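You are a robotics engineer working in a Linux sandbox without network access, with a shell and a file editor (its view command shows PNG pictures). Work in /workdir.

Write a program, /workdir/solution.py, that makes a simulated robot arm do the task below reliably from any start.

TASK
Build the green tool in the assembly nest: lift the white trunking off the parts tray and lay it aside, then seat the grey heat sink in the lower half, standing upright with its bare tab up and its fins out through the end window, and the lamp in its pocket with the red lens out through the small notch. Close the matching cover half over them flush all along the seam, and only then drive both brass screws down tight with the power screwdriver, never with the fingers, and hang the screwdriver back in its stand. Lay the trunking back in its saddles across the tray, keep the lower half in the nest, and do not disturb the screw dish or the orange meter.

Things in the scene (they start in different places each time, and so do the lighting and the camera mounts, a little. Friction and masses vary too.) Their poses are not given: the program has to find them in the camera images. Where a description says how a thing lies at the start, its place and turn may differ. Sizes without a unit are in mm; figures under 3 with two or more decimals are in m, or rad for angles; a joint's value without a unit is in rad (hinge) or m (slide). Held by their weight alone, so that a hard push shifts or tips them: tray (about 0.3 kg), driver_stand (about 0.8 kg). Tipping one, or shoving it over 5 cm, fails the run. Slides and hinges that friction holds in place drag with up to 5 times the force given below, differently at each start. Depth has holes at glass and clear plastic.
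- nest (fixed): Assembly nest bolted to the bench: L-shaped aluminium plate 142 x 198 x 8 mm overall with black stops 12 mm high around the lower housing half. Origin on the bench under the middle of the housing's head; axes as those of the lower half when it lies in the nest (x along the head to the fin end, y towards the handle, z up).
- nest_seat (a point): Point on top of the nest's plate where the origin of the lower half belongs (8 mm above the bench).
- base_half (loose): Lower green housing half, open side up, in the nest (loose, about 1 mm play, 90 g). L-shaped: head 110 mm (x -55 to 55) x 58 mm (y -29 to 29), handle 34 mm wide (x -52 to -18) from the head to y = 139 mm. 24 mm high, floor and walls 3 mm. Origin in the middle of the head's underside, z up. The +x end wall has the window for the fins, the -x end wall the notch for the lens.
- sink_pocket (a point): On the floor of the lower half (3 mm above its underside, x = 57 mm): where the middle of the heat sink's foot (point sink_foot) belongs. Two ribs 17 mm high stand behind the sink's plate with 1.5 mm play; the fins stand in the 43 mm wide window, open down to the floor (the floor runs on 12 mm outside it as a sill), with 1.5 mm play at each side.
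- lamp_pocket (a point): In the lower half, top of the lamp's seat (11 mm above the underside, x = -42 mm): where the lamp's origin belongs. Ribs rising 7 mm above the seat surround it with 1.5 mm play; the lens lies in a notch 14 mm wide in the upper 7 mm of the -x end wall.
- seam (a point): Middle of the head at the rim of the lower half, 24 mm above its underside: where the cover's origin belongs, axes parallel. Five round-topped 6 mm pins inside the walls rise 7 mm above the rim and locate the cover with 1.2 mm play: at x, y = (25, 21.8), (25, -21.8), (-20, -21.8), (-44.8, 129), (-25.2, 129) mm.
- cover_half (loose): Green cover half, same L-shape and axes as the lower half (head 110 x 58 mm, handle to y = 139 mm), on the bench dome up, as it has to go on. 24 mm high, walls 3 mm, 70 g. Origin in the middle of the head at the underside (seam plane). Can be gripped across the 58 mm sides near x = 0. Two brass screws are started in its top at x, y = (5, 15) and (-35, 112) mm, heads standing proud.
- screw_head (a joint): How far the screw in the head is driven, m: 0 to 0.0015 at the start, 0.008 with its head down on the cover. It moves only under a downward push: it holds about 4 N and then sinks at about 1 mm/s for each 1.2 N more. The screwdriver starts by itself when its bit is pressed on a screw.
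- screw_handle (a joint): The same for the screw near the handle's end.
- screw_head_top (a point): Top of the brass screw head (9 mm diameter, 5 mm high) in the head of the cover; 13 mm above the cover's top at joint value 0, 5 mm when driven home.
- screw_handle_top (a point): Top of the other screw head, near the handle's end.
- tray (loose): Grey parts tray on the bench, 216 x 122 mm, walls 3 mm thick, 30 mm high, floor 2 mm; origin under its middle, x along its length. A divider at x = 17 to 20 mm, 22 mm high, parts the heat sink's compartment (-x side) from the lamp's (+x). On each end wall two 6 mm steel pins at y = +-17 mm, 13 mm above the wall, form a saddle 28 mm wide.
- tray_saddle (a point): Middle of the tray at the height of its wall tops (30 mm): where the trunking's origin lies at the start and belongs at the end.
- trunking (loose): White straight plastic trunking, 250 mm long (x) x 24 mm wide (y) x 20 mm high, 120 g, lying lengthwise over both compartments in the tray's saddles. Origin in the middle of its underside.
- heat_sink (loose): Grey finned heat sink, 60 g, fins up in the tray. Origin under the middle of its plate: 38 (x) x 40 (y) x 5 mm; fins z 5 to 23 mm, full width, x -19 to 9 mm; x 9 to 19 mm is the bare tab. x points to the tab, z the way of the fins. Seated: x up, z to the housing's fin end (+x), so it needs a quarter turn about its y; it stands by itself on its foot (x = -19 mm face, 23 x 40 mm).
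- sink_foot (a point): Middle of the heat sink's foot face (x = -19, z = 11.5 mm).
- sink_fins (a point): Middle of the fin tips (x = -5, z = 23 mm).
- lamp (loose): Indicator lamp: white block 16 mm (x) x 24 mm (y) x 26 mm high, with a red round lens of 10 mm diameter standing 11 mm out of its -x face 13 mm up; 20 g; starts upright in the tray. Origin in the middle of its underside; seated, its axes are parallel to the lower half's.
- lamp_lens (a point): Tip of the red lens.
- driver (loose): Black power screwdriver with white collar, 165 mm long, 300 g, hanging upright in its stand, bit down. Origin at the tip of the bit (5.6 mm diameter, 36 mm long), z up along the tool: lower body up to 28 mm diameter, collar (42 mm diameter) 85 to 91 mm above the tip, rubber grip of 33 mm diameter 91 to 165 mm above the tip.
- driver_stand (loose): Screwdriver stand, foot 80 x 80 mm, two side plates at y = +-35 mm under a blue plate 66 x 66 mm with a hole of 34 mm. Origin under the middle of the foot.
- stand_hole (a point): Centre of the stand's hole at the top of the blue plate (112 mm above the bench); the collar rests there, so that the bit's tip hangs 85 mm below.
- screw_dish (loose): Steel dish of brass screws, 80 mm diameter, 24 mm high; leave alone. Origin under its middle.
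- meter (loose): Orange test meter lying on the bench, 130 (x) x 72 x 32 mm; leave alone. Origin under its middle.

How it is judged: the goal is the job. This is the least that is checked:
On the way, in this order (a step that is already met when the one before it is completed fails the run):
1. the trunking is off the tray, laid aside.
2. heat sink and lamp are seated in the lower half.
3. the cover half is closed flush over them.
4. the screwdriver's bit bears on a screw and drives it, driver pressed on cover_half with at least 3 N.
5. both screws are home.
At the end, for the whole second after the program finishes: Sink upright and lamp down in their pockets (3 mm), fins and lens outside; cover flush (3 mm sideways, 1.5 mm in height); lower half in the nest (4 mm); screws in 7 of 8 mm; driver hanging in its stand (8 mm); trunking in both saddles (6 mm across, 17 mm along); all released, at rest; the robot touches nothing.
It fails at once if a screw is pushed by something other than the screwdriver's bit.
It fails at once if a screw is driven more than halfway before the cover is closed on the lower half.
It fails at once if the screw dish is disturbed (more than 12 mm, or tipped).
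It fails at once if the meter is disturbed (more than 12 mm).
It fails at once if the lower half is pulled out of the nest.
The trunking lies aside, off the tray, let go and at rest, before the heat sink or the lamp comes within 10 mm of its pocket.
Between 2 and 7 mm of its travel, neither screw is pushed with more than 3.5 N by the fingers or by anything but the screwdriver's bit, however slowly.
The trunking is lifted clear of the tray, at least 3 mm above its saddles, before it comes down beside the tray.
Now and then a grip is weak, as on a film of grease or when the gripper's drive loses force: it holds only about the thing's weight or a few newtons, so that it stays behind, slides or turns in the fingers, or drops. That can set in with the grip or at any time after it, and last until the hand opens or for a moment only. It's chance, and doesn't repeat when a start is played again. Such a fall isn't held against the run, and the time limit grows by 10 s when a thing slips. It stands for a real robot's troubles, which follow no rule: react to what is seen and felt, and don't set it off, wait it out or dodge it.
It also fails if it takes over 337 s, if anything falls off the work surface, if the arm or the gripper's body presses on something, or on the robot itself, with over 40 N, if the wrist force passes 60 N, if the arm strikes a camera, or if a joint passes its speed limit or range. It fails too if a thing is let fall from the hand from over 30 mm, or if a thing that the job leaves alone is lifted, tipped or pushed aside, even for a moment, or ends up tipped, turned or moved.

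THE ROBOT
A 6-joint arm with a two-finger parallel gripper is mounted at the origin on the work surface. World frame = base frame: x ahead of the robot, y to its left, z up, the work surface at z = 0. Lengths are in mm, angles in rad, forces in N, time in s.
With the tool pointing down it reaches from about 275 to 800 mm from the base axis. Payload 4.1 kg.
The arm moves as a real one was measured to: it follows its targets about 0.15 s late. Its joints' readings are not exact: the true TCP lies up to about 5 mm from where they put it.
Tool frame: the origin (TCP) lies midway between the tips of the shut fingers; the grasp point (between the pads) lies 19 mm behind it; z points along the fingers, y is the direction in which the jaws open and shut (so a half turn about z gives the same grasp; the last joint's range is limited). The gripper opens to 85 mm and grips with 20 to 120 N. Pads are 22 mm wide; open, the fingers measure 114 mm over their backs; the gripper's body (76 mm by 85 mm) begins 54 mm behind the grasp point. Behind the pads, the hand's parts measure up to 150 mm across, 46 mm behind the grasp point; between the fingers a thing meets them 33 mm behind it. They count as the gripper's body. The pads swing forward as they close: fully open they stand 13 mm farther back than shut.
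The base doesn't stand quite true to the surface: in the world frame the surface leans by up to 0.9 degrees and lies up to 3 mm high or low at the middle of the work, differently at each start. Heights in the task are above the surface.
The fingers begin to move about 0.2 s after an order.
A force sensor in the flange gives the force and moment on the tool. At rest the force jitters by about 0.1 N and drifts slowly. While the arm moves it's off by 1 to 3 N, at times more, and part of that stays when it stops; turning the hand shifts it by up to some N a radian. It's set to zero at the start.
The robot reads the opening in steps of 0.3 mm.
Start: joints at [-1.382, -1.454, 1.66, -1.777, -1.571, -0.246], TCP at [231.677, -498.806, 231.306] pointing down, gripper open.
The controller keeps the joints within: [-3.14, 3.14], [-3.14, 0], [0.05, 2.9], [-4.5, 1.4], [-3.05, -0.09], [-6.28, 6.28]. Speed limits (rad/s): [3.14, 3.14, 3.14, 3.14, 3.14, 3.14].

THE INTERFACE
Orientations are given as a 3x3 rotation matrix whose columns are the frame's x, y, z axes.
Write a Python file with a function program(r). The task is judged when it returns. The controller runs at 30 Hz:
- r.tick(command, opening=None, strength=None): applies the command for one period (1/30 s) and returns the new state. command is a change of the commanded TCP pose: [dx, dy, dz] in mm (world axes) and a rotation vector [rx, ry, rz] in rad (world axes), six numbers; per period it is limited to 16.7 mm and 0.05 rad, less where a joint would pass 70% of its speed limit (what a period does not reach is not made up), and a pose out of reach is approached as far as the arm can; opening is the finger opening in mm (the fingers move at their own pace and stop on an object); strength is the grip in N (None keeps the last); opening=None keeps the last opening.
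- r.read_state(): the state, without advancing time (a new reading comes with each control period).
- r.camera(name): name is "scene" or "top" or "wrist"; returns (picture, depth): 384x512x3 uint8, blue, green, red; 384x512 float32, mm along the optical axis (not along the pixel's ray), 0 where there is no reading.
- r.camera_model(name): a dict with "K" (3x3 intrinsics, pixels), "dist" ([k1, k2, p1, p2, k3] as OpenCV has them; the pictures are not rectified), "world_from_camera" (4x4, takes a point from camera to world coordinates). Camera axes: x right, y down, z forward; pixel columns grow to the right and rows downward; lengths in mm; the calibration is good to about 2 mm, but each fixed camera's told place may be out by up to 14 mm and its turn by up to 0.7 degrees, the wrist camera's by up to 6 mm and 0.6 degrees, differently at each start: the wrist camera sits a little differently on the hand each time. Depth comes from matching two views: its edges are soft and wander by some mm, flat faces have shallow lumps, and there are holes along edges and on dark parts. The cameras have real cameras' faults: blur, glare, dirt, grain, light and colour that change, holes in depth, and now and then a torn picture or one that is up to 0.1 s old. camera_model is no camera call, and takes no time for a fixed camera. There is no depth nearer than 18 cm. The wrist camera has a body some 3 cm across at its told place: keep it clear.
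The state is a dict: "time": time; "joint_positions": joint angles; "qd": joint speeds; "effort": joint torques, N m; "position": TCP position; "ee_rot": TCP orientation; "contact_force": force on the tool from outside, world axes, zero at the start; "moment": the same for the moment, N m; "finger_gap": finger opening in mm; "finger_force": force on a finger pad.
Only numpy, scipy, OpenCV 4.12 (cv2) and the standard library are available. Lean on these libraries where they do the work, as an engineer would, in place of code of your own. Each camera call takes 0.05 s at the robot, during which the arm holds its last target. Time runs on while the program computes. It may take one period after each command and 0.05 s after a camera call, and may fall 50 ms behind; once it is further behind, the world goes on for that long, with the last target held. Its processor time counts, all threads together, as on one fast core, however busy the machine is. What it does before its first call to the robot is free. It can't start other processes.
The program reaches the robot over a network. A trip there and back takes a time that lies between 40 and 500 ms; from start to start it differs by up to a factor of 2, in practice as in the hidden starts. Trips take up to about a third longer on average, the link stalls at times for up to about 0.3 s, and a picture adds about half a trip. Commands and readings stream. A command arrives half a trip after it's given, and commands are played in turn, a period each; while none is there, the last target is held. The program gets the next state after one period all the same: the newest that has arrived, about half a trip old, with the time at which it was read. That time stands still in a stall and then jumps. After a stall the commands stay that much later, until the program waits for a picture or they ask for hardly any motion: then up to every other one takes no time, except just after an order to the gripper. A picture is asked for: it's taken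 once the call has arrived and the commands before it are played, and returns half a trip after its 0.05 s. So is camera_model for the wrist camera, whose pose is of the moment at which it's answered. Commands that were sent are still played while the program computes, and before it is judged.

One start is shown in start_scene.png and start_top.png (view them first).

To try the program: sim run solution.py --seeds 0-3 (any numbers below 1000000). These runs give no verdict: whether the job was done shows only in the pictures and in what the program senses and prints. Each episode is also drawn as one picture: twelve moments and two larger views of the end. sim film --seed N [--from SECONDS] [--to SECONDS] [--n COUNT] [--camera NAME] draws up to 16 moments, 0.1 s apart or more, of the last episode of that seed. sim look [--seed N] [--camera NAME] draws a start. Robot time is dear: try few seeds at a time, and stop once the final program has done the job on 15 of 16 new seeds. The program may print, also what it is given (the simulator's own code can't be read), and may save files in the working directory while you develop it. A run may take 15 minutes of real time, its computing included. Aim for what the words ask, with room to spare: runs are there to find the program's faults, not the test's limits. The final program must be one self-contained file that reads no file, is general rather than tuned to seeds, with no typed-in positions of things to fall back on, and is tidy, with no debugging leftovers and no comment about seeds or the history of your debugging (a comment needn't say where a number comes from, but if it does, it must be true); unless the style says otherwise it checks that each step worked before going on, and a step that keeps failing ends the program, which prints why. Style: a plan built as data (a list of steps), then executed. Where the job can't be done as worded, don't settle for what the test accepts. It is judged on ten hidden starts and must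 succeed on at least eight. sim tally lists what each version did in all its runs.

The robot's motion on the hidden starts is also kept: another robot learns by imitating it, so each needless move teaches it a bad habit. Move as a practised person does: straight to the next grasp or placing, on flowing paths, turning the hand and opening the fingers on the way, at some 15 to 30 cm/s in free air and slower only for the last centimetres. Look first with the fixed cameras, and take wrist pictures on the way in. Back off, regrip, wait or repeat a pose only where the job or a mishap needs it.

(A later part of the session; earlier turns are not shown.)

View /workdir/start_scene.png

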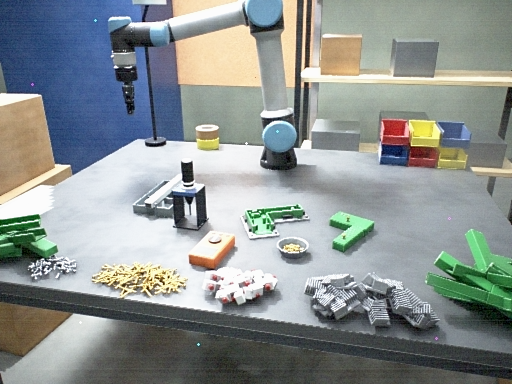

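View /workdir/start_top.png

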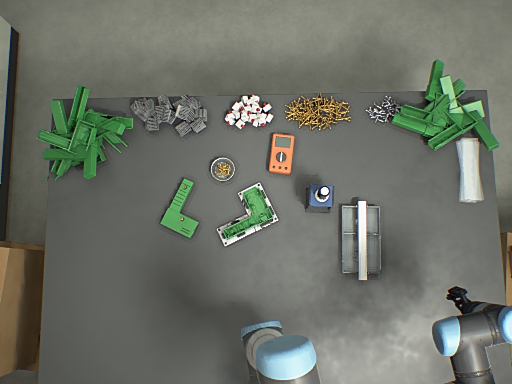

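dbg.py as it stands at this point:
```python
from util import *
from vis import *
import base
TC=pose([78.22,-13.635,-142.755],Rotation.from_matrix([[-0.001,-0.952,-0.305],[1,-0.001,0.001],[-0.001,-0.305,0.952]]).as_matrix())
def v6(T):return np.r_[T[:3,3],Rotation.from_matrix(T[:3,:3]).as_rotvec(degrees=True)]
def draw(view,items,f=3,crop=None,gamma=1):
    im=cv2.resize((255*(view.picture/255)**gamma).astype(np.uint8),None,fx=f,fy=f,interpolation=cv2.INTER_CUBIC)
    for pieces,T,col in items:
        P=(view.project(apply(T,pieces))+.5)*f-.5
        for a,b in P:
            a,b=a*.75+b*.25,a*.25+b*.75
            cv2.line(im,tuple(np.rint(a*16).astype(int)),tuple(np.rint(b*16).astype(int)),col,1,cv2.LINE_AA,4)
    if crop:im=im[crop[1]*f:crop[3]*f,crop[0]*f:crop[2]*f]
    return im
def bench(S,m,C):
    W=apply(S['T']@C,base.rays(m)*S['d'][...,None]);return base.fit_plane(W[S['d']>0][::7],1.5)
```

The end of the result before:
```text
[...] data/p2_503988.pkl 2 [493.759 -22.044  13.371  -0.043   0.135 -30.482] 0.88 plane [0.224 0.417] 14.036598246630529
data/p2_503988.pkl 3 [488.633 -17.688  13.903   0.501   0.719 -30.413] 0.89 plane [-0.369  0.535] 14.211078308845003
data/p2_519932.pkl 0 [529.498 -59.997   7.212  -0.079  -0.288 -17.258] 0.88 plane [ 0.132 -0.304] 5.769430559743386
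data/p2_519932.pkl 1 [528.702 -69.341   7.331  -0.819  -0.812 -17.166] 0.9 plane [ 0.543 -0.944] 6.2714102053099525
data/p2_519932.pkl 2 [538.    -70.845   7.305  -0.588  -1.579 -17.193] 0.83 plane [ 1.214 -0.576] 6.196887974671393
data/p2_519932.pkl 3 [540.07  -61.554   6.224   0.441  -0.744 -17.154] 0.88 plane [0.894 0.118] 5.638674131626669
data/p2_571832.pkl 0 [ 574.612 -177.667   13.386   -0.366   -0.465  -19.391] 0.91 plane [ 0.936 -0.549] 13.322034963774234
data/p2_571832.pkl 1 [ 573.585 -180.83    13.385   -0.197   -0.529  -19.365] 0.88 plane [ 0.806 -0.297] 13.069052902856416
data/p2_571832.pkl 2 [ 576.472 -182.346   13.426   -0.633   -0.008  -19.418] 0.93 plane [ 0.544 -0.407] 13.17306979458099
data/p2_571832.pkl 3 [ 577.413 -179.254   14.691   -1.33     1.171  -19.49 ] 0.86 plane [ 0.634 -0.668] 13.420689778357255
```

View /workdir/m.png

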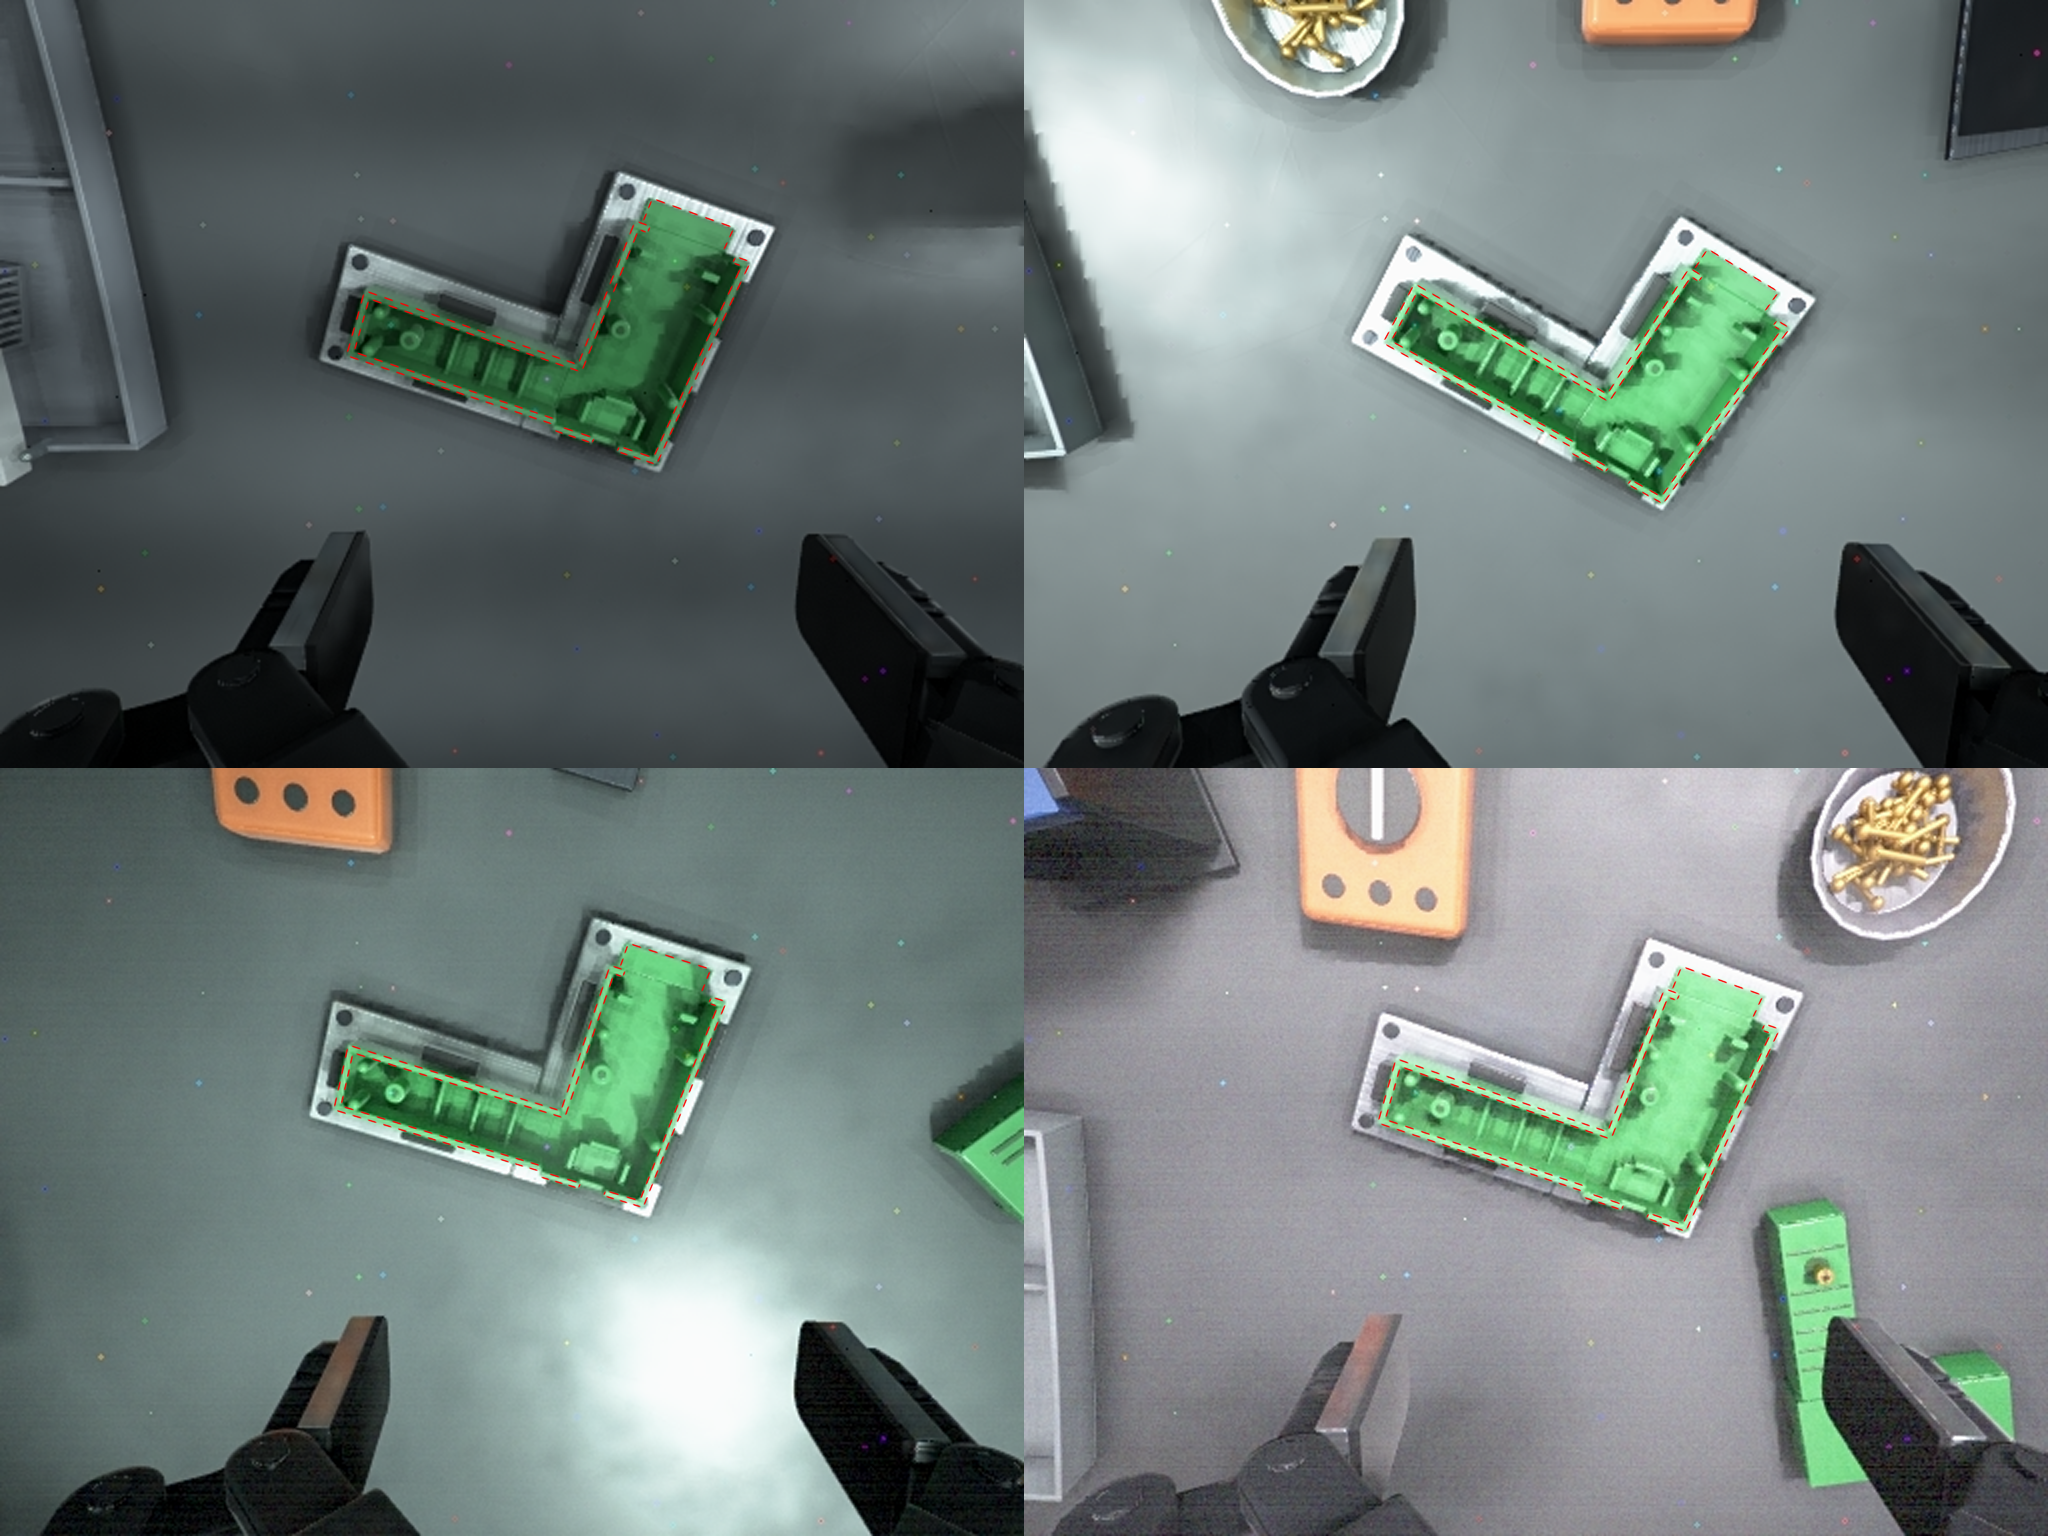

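```bash
cd /workdir; cat > v6.py <<'E'
from dbg import *
import glob,time
from scipy.optimize import least_squares
out=[];G=[]
for fn in sorted(glob.glob('data/p2_*')):
    D=pickle.load(open(fn,'rb'));m=D['m'];n=D['o']['nest']
    obs=[];NN=[]
    for i in range(4):
        S=D[f'y{i}'];v=View(S['im'],S['d'],m,S['T']@TC);c=bench(S,m,TC)
        T=pose([n[0],n[1],c@[n[0],n[1],1]+8],[0,0,n[2]])
        bl=[(hand_shape(85.4,3),S['T'])]
        T,q,_=fit(v,BASE,T,{0:22,1:22,5:4},[30,30,1,.5,.5,10],bl)
        T,q,info=fit(v,BASE,T,{0:4,1:4,5:2},[30,30,10,2,2,10],bl)
        miss,st,nr=v.peaks(info[0],T);mid=info[0].mean(1)
        obs.append((v,S['T'],mid,v.project(apply(T,mid))+nr*miss[:,None],nr,np.sqrt(st)))
        nb=np.array([-c[0],-c[1],1]);NN.append((S['T'][:3,:3],S['T'][:3,:3].T@nb/np.linalg.norm(nb)))
    def C(x):return twist(np.r_[0,0,0,x[3:6]])@pose(turn=TC[:3,:3])+np.pad((TC[:3,3]+x[:3])[:,None],((0,1),(3,0)))
    def res(x):
        r=[]
        for v,Tt,mid,px,nr,w in obs:
            v.camera=Tt@C(x);r.append(((v.project(apply(T@twist(x[6:]),mid))-px)*nr).sum(1)*w)
        return np.concatenate(r+[x[[2,5]]*10])
    s=least_squares(res,np.zeros(12),loss='cauchy',f_scale=.4);print(fn,'BA',s.x[:6],np.median(abs(s.fun)))
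    def r2(x):return np.concatenate([(R@Rotation.from_rotvec(np.radians([x[0],x[1],0])).apply(n))[:2]-x[2:] for R,n in NN])
    s2=least_squares(r2,np.zeros(4));print('  plane tilt',s2.x[:2],np.degrees(s2.x[2:]),np.degrees(abs(s2.fun).max()))
    S=D['start'];c=bench(S,m,C(np.r_[0,0,0,s2.x[:2],0]));print('  start normal',np.degrees(-c[:2]))
    for k in ['start','y0','y1','y2','y3','shut']:
        S=D[k];v=View(S['im'],S['d'],m,C(np.r_[0,0,0,s2.x[:2],0]));H=hand_shape(S['s']['finger_gap'])
        T,q,info=fit(v,H,np.eye(4),{0:7,1:7,2:7},[5,5,5,.001,.001,.5])
        cam=inv(T)@v.camera
        print('  ',k,cam[:3,3]-TC[:3,3],v6(T)[3:],round(q,2))
        if k=='y1':out.append(draw(v,[(info[0],T,(0,0,255))],5,(110,250,500,384),.6))
cv2.imwrite('m.png',np.vstack(out[:3]))
E
python3 v6.py
```

View /workdir/m.png

```text
data/p2_495992.pkl BA [-2.718 -0.426 -0.    -0.233  0.184 -0.   ] 0.08408512173322256
  plane tilt [-0.218  0.12 ] [-0.921  0.484] 0.012919551189072018
  start normal [-0.61   0.803]
   start [-0.068 -1.367  3.841] [-0.    -0.     0.309] 0.48
   y0 [-0.094 -1.425  3.708] [-0.     0.     0.329] 0.59
   y1 [ 2.74   1.642 -1.744] [-0.    -0.     0.402] 0.52
   y2 [ 2.413  0.965 -1.244] [-0.   -0.    0.23] 0.61
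   y3 [ 2.642  0.911 -1.682] [-0.     0.     0.216] 0.59
   shut [ 6.187 -2.333 -0.108] [-0.     0.     0.047] 0.72
data/p2_503988.pkl BA [ 0.855 -2.911 -0.     0.28  -0.313  0.   ] 0.11051236494704905
  plane tilt [ 0.345 -0.281] [ 0.141 -0.159] 0.004875234149582111
  start normal [0.439 0.148]
   start [ 6.485 -0.029 -3.604] [-0.     0.     0.061] 0.5
   y0 [ 6.694  0.054 -3.998] [-0.     0.     0.029] 0.54
   y1 [ 5.347 -1.026 -1.489] [-0.     0.     0.131] 0.68
   y2 [ 6.882 -0.369 -4.302] [-0.     0.    -0.002] 0.57
   y3 [ 5.791  0.061 -2.792] [ 0.     0.    -0.278] 0.73
   shut [ 6.323 -3.7   -4.262] [0.   0.   0.07] 0.75
data/p2_519932.pkl BA [ 5.154 -0.065  0.     0.652  0.032 -0.   ] 0.09285667159172015
  plane tilt [0.543 0.137] [-0.682  0.401] 0.0020694460186033363
  start normal [-0.386  0.658]
   start [ 6.029 -1.261 -0.674] [0.    0.    0.134] 0.69
   y0 [ 6.159 -0.981 -0.971] [-0.     0.     0.086] 0.73
   y1 [ 5.919 -1.162 -0.466] [-0.   -0.    0.12] 0.52
   y2 [ 6.033 -1.15  -0.657] [-0.     0.     0.108] 0.7
   y3 [ 6.059 -1.308 -0.68 ] [0.    0.    0.109] 0.54
   shut [ 6.184  4.628 -1.261] [0.    0.    0.009] 0.38
data/p2_571832.pkl BA [ 2.898 -2.578  0.    -0.259 -0.102 -0.   ] 0.12334765707119175
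  plane tilt [-0.194 -0.072] [-0.734  0.49 ] 0.004601319505239509
  start normal [-0.443  0.706]
   start [ 3.332 -3.434  4.02 ] [-0.    -0.     0.158] 0.75
   y0 [3.283 3.139 4.142] [ 0.    0.   -0.07] 0.36
   y1 [ 5.13  -3.141  0.902] [-0.     0.     0.199] 0.72
   y2 [ 4.352 -3.321  1.831] [-0.     0.     0.384] 0.54
   y3 [1.299 6.989 6.71 ] [ 0.    -0.    -0.113] 0.43
   shut [ 7.84   2.314 -4.784] [0.    0.    0.027] 0.45
```

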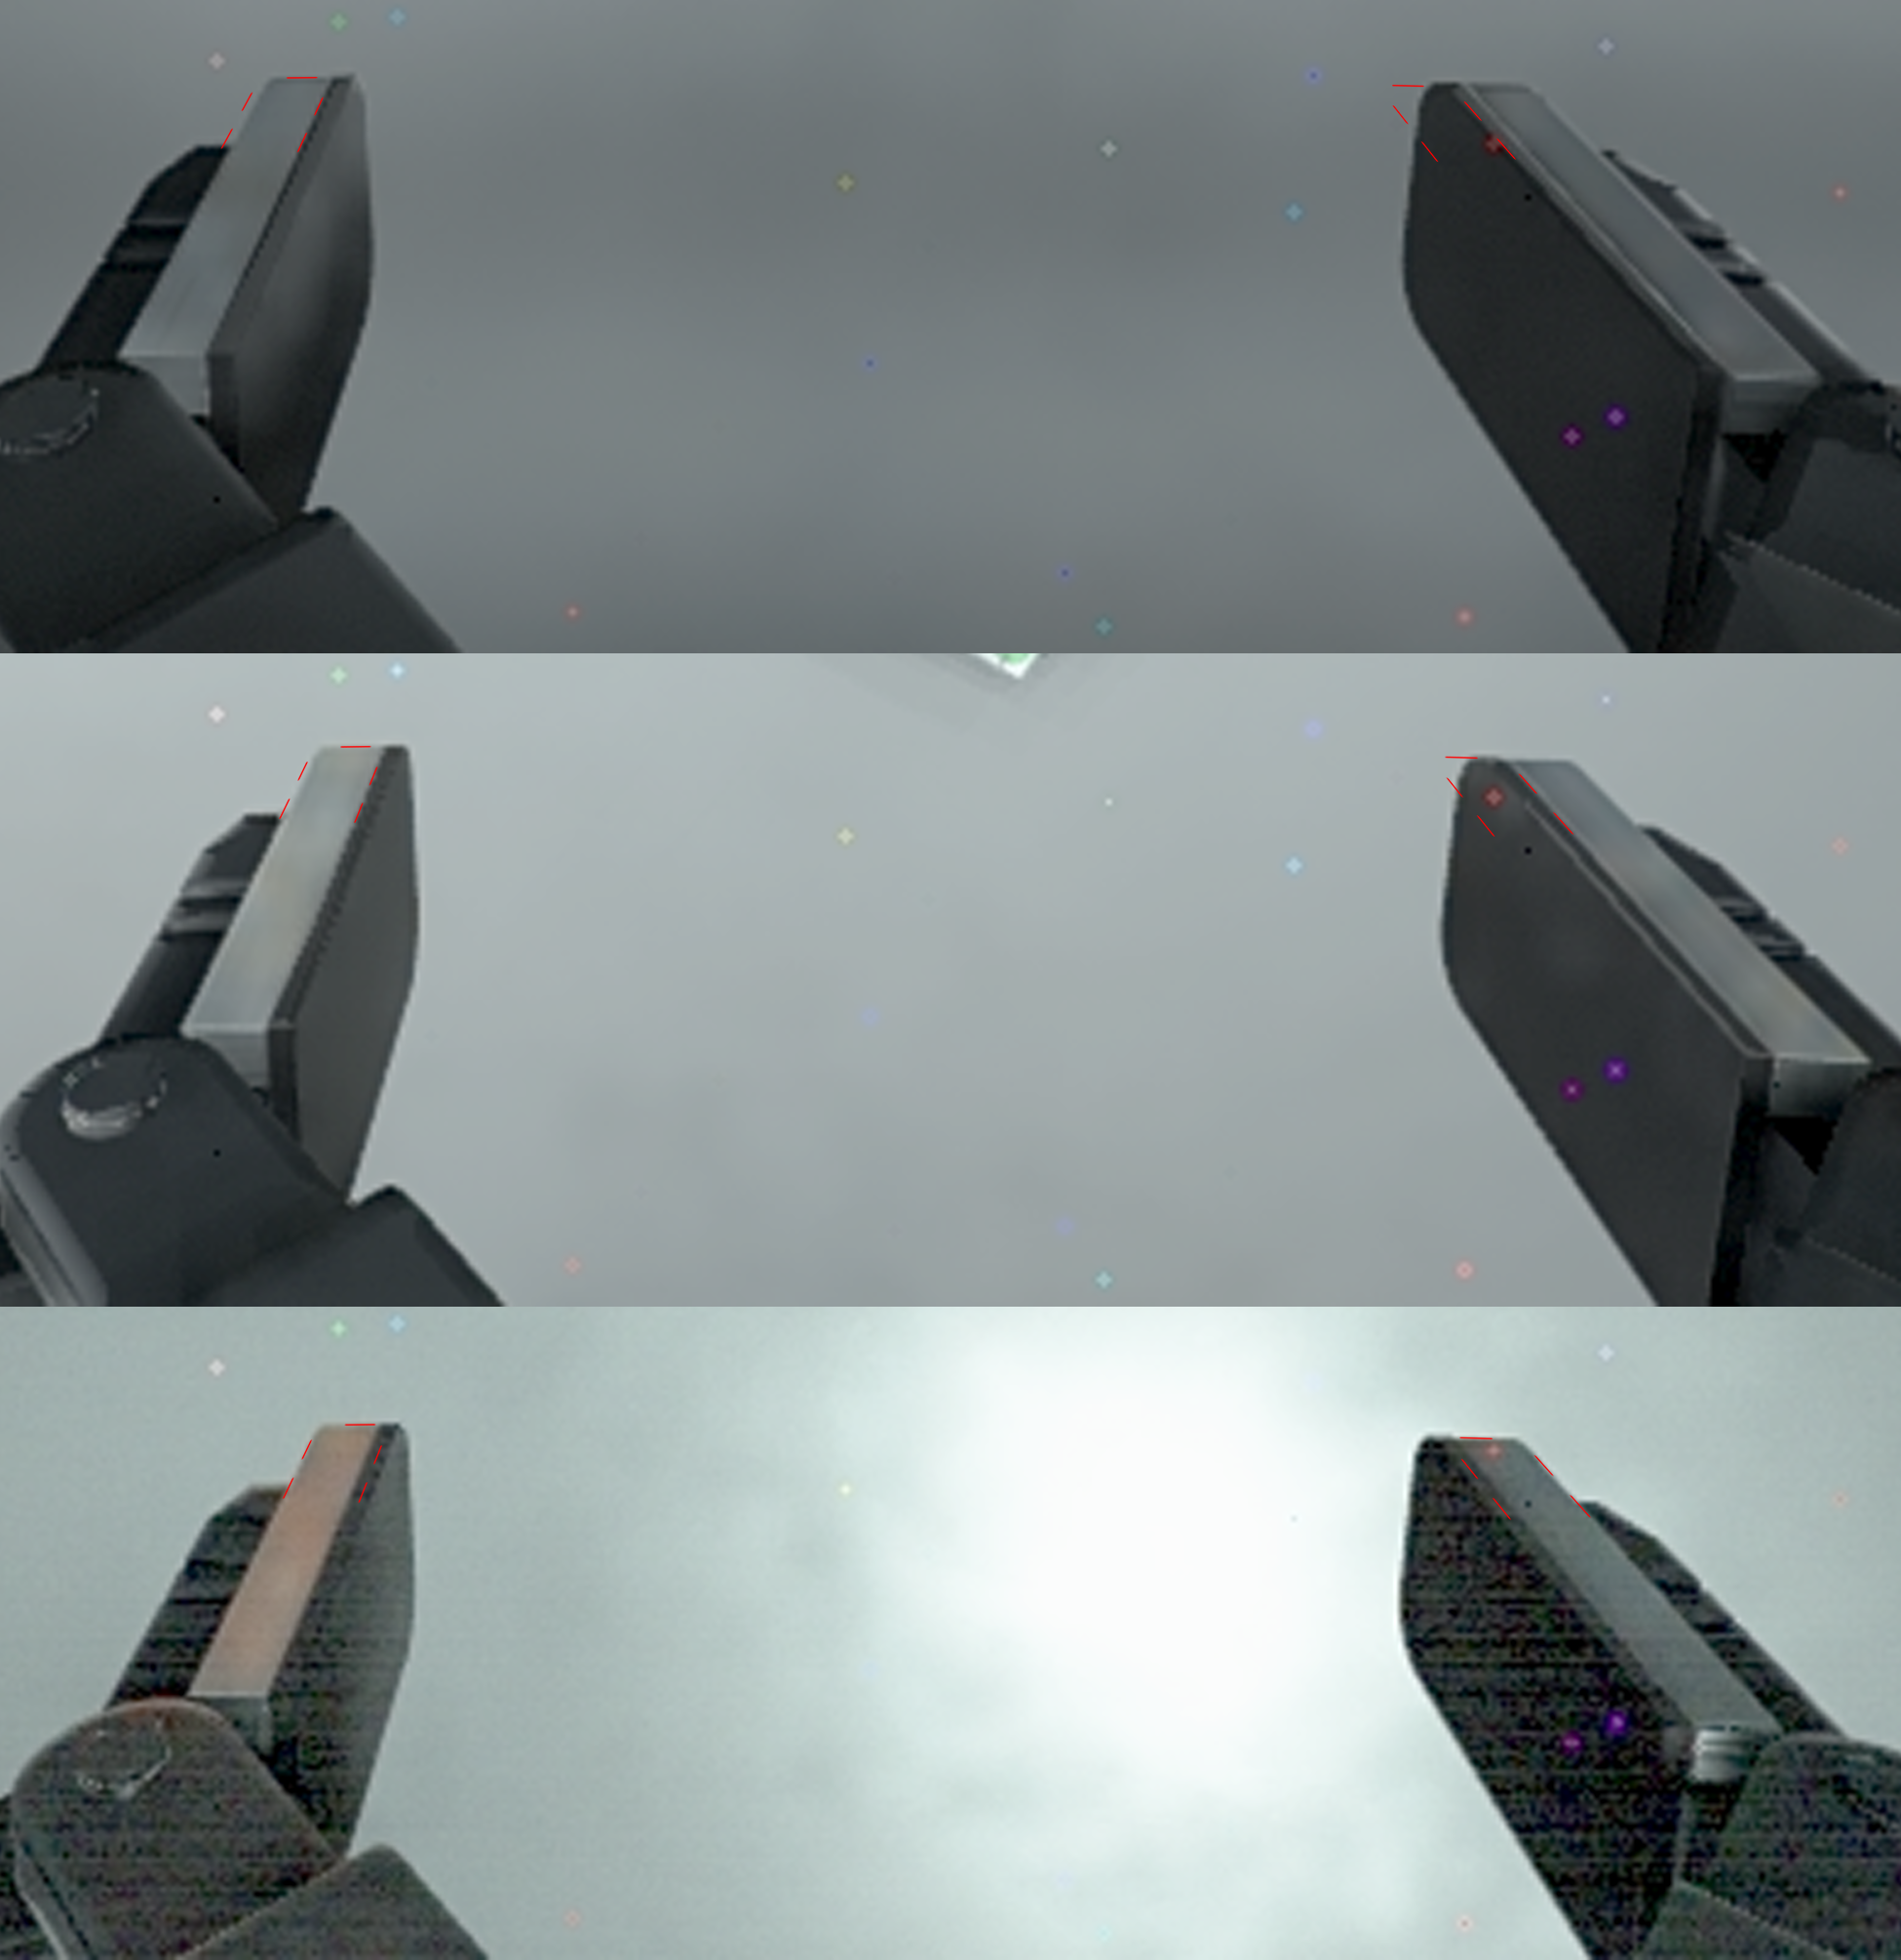

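```bash
cd /workdir; cat > v6.py <<'E'
from dbg import *
import glob,time
from scipy.optimize import least_squares
out=[];G=[]
def pads(gap):
    g,tip=gap/2,-tip_setback(gap);e=[]
    for s in(-1,1):
        e+=[((11, s * (g + 1.5), tip), (11, s * (g + 6.5), tip)),
                  ((7, s * g, tip), (-7, s * g, tip)),
                  ((-11, s * g, tip - 5), (-11, s * g, tip - 25)),
                  ((11, s * (g + 7.5), tip - 1), (11, s * (g + 7.5), tip - 36)),
                  ((11, s * (g + 1.5), tip - 2), (11, s * (g + 1.5), tip - 36)),
                  ((11, s * (g + 2), tip - 37.5), (11, s * (g + 7), tip - 37.5))]
    return Shape([],e,4)
if __name__=='__main__':
  for fn in sorted(glob.glob('data/p2_*')):
    D=pickle.load(open(fn,'rb'));m=D['m'];n=D['o']['nest']
    obs=[];NN=[]
    for i in range(4):
        S=D[f'y{i}'];v=View(S['im'],S['d'],m,S['T']@TC);c=bench(S,m,TC)
        T=pose([n[0],n[1],c@[n[0],n[1],1]+8],[0,0,n[2]])
        bl=[(hand_shape(85.4,3),S['T'])]
        T,q,_=fit(v,BASE,T,{0:22,1:22,5:4},[30,30,1,.5,.5,10],bl)
        T,q,info=fit(v,BASE,T,{0:4,1:4,5:2},[30,30,10,2,2,10],bl)
        miss,st,nr=v.peaks(info[0],T);mid=info[0].mean(1)
        obs.append((v,S['T'],mid,v.project(apply(T,mid))+nr*miss[:,None],nr,np.sqrt(st)))
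        nb=np.array([-c[0],-c[1],1]);NN.append((S['T'][:3,:3],S['T'][:3,:3].T@nb/np.linalg.norm(nb)))
    def C(x):return twist(np.r_[0,0,0,x[3:6]])@pose(turn=TC[:3,:3])+np.pad((TC[:3,3]+x[:3])[:,None],((0,1),(3,0)))
    def r2(x):return np.concatenate([(R@Rotation.from_rotvec(np.radians([x[0],x[1],0])).apply(n))[:2]-x[2:] for R,n in NN])
    s2=least_squares(r2,np.zeros(4))
    def res(x):
        r=[]
        for v,Tt,mid,px,nr,w in obs:
            v.camera=Tt@C(x);r.append(((v.project(apply(T@twist(x[6:]),mid))-px)*nr).sum(1)*w)
        return np.concatenate(r+[x[[2,5]]*10,(x[3:5]-s2.x[:2])*100])
    s=least_squares(res,np.zeros(12),loss='cauchy',f_scale=.4);print(fn,'BA',s.x[:6],np.median(abs(s.fun)))
    G.append((fn,s.x[:6]))
    for k in ['start','y0','y1','y2','y3']:
        S=D[k];v=View(S['im'],S['d'],m,C(np.r_[0,0,0,s2.x[:2],0]));H=pads(S['s']['finger_gap'])
        T,q,info=fit(v,H,np.eye(4),{0:7,1:7,2:7},[5,5,5,.001,.001,.5])
        cam=inv(T)@v.camera
        print('  ',k,cam[:3,3]-TC[:3,3],v6(T)[3:],round(q,2),np.array([np.median(info[1][info[3]==i]) for i in range(12) if (info[3]==i).any()]).round(1))
        if k=='y1':out.append(draw(v,[(info[0],T,(0,0,255))],4,(110,250,500,384),.6))
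  cv2.imwrite('m.png',np.vstack(out[:3]));pickle.dump(G,open('data/gt.pkl','wb'))
E
python3 v6.py
```

View /workdir/m.png

```text
data/p2_495992.pkl BA [-2.335 -0.337 -0.    -0.218  0.12   0.   ] 0.08509898981158277
   start [-2.067 -0.589  3.883] [-0.    -0.     0.198] 0.56 [ 1.7 -0.1 -0.4 -0.3  0.1 -0.1  0.3 -0.   0.6 -1.  -0.  -0.1]
   y0 [-2.164 -0.566  3.927] [-0.   0.   0.2] 0.55 [ 0.5  0.  -0.3 -1.8 -0.1 -0.1 -0.7  0.   0.5 -1.1 -0.1 -0.1]
   y1 [-0.936  0.404  4.013] [-0.    -0.    -0.527] 0.54 [ 0.1 -0.   0.5  0.  -0.3 -0.9  1.1  0.1  1.  -0.4  0.1  0.8]
   y2 [-1.673 -0.07   3.716] [ 0.    -0.    -0.342] 0.48 [-0.1 -0.2 -1.7  0.7 -1.6 -0.2  1.  -0.1 -0.1  0.4  0.2 -0.1]
   y3 [-1.989 -0.159  4.053] [-0.     0.    -0.156] 0.52 [ 0.3 -0.  -0.9  1.1 -0.1 -0.1  0.5  0.2  0.6 -1.8 -0.   0. ]
data/p2_503988.pkl BA [ 0.664 -2.514 -0.     0.345 -0.281  0.   ] 0.10979509295995571
   start [ 7.288  0.883 -5.948] [-0.    -0.    -0.657] 0.43 [ 0.1  0.9  0.3 -0.1 -1.2  0.1  0.3 -0.2 -0.8 -0.  -0.3  0.6]
   y0 [ 1.293 -2.294  3.412] [-0.     0.    -0.135] 0.18 [ 0.5  0.  -0.9  1.5 -1.   0.1  0.7  0.   1.2 -0.9  1.1  1. ]
   y1 [ 0.724 -2.51   3.469] [ 0.     0.    -0.041] 0.63 [-1.1 -0.1 -0.4 -0.6  0.3  0.1  1.6 -0.1  0.1  1.   0.  -0.1]
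   y2 [ 0.876 -2.705  3.396] [0.    0.    0.134] 0.52 [ 0.2 -0.1 -0.4 -1.3  0.   0.   0.  -0.   0.6 -1.   0.2 -0.1]
   y3 [ 2.188 -1.716  3.455] [ 0.    -0.    -0.583] 0.58 [ 0.  -0.   0.5  0.  -0.   0.8 -0.1 -0.   1.4  0.2 -0.3  1.3]
data/p2_519932.pkl BA [ 4.516 -0.736  0.     0.543  0.137  0.   ] 0.09119487257542923
   start [ 4.349 -0.805 -1.514] [-0.    -0.     0.052] 0.63 [ 0.6  0.  -0.1 -1.   0.  -0.1  1.4  0.1  0.2  0.2 -0.2  0.1]
   y0 [ 4.632 -1.374 -1.296] [-0.    -0.     0.529] 0.54 [ 0.   0.3  0.4 -0.6 -0.4 -0.3  0.3  0.2  1.7 -0.4 -0.7 -1.3]
   y1 [ 4.365 -0.809 -1.51 ] [-0.     0.     0.058] 0.65 [ 0.6  0.1 -0.2 -1.2  0.  -0.   1.   0.1  0.3  0.1 -0.4  0.1]
   y2 [ 4.678 -0.573 -1.55 ] [ 0.   -0.   -0.11] 0.6 [-1.3 -0.1 -0.5 -1.2  0.2 -1.  -0.6  0.   0.6 -1.8 -0.1  0. ]
   y3 [ 5.06  -0.899 -1.696] [ 0.    -0.     0.028] 0.28 [-0.5 -0.5 -1.1  1.2 -0.  -0.6 -1.2 -0.   0.8 -1.1  0.9 -1.1]
data/p2_571832.pkl BA [ 2.723 -2.188 -0.    -0.194 -0.072 -0.   ] 0.11950057066470884
   start [ 3.916 -2.642  3.036] [-0.     0.     0.123] 0.48 [-0.1 -0.2  0.5 -0.4  1.4 -0.   0.   0.8  1.5 -0.4  0.6  1.1]
   y0 [ 2.496 -2.318  1.861] [0.    0.    0.085] 0.57 [-1.8 -0.  -0.1 -0.5  0.4  0.1  1.1 -0.4 -0.  -0.1  0.3 -0.8]
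   y1 [ 2.905 -2.156  1.72 ] [-0.    -0.     0.039] 0.56 [-0.5  0.   0.2 -1.2 -0.2 -0.4  0.1  0.1  0.6 -1.2 -0.1 -0. ]
   y2 [ 3.487 -2.605  0.666] [ 0.     0.    -0.016] 0.52 [-0.7 -1.6 -1.1 -0.1  0.8  0.2 -1.2 -0.3  0.3 -1.4  0.1  0.4]
   y3 [ 2.596 -1.768  1.755] [-0.     0.    -0.172] 0.63 [ 0.6  0.2  0.1 -0.7 -0.1 -0.1 -0.1 -0.1  0.4 -0.1 -0.1 -0.5]
```

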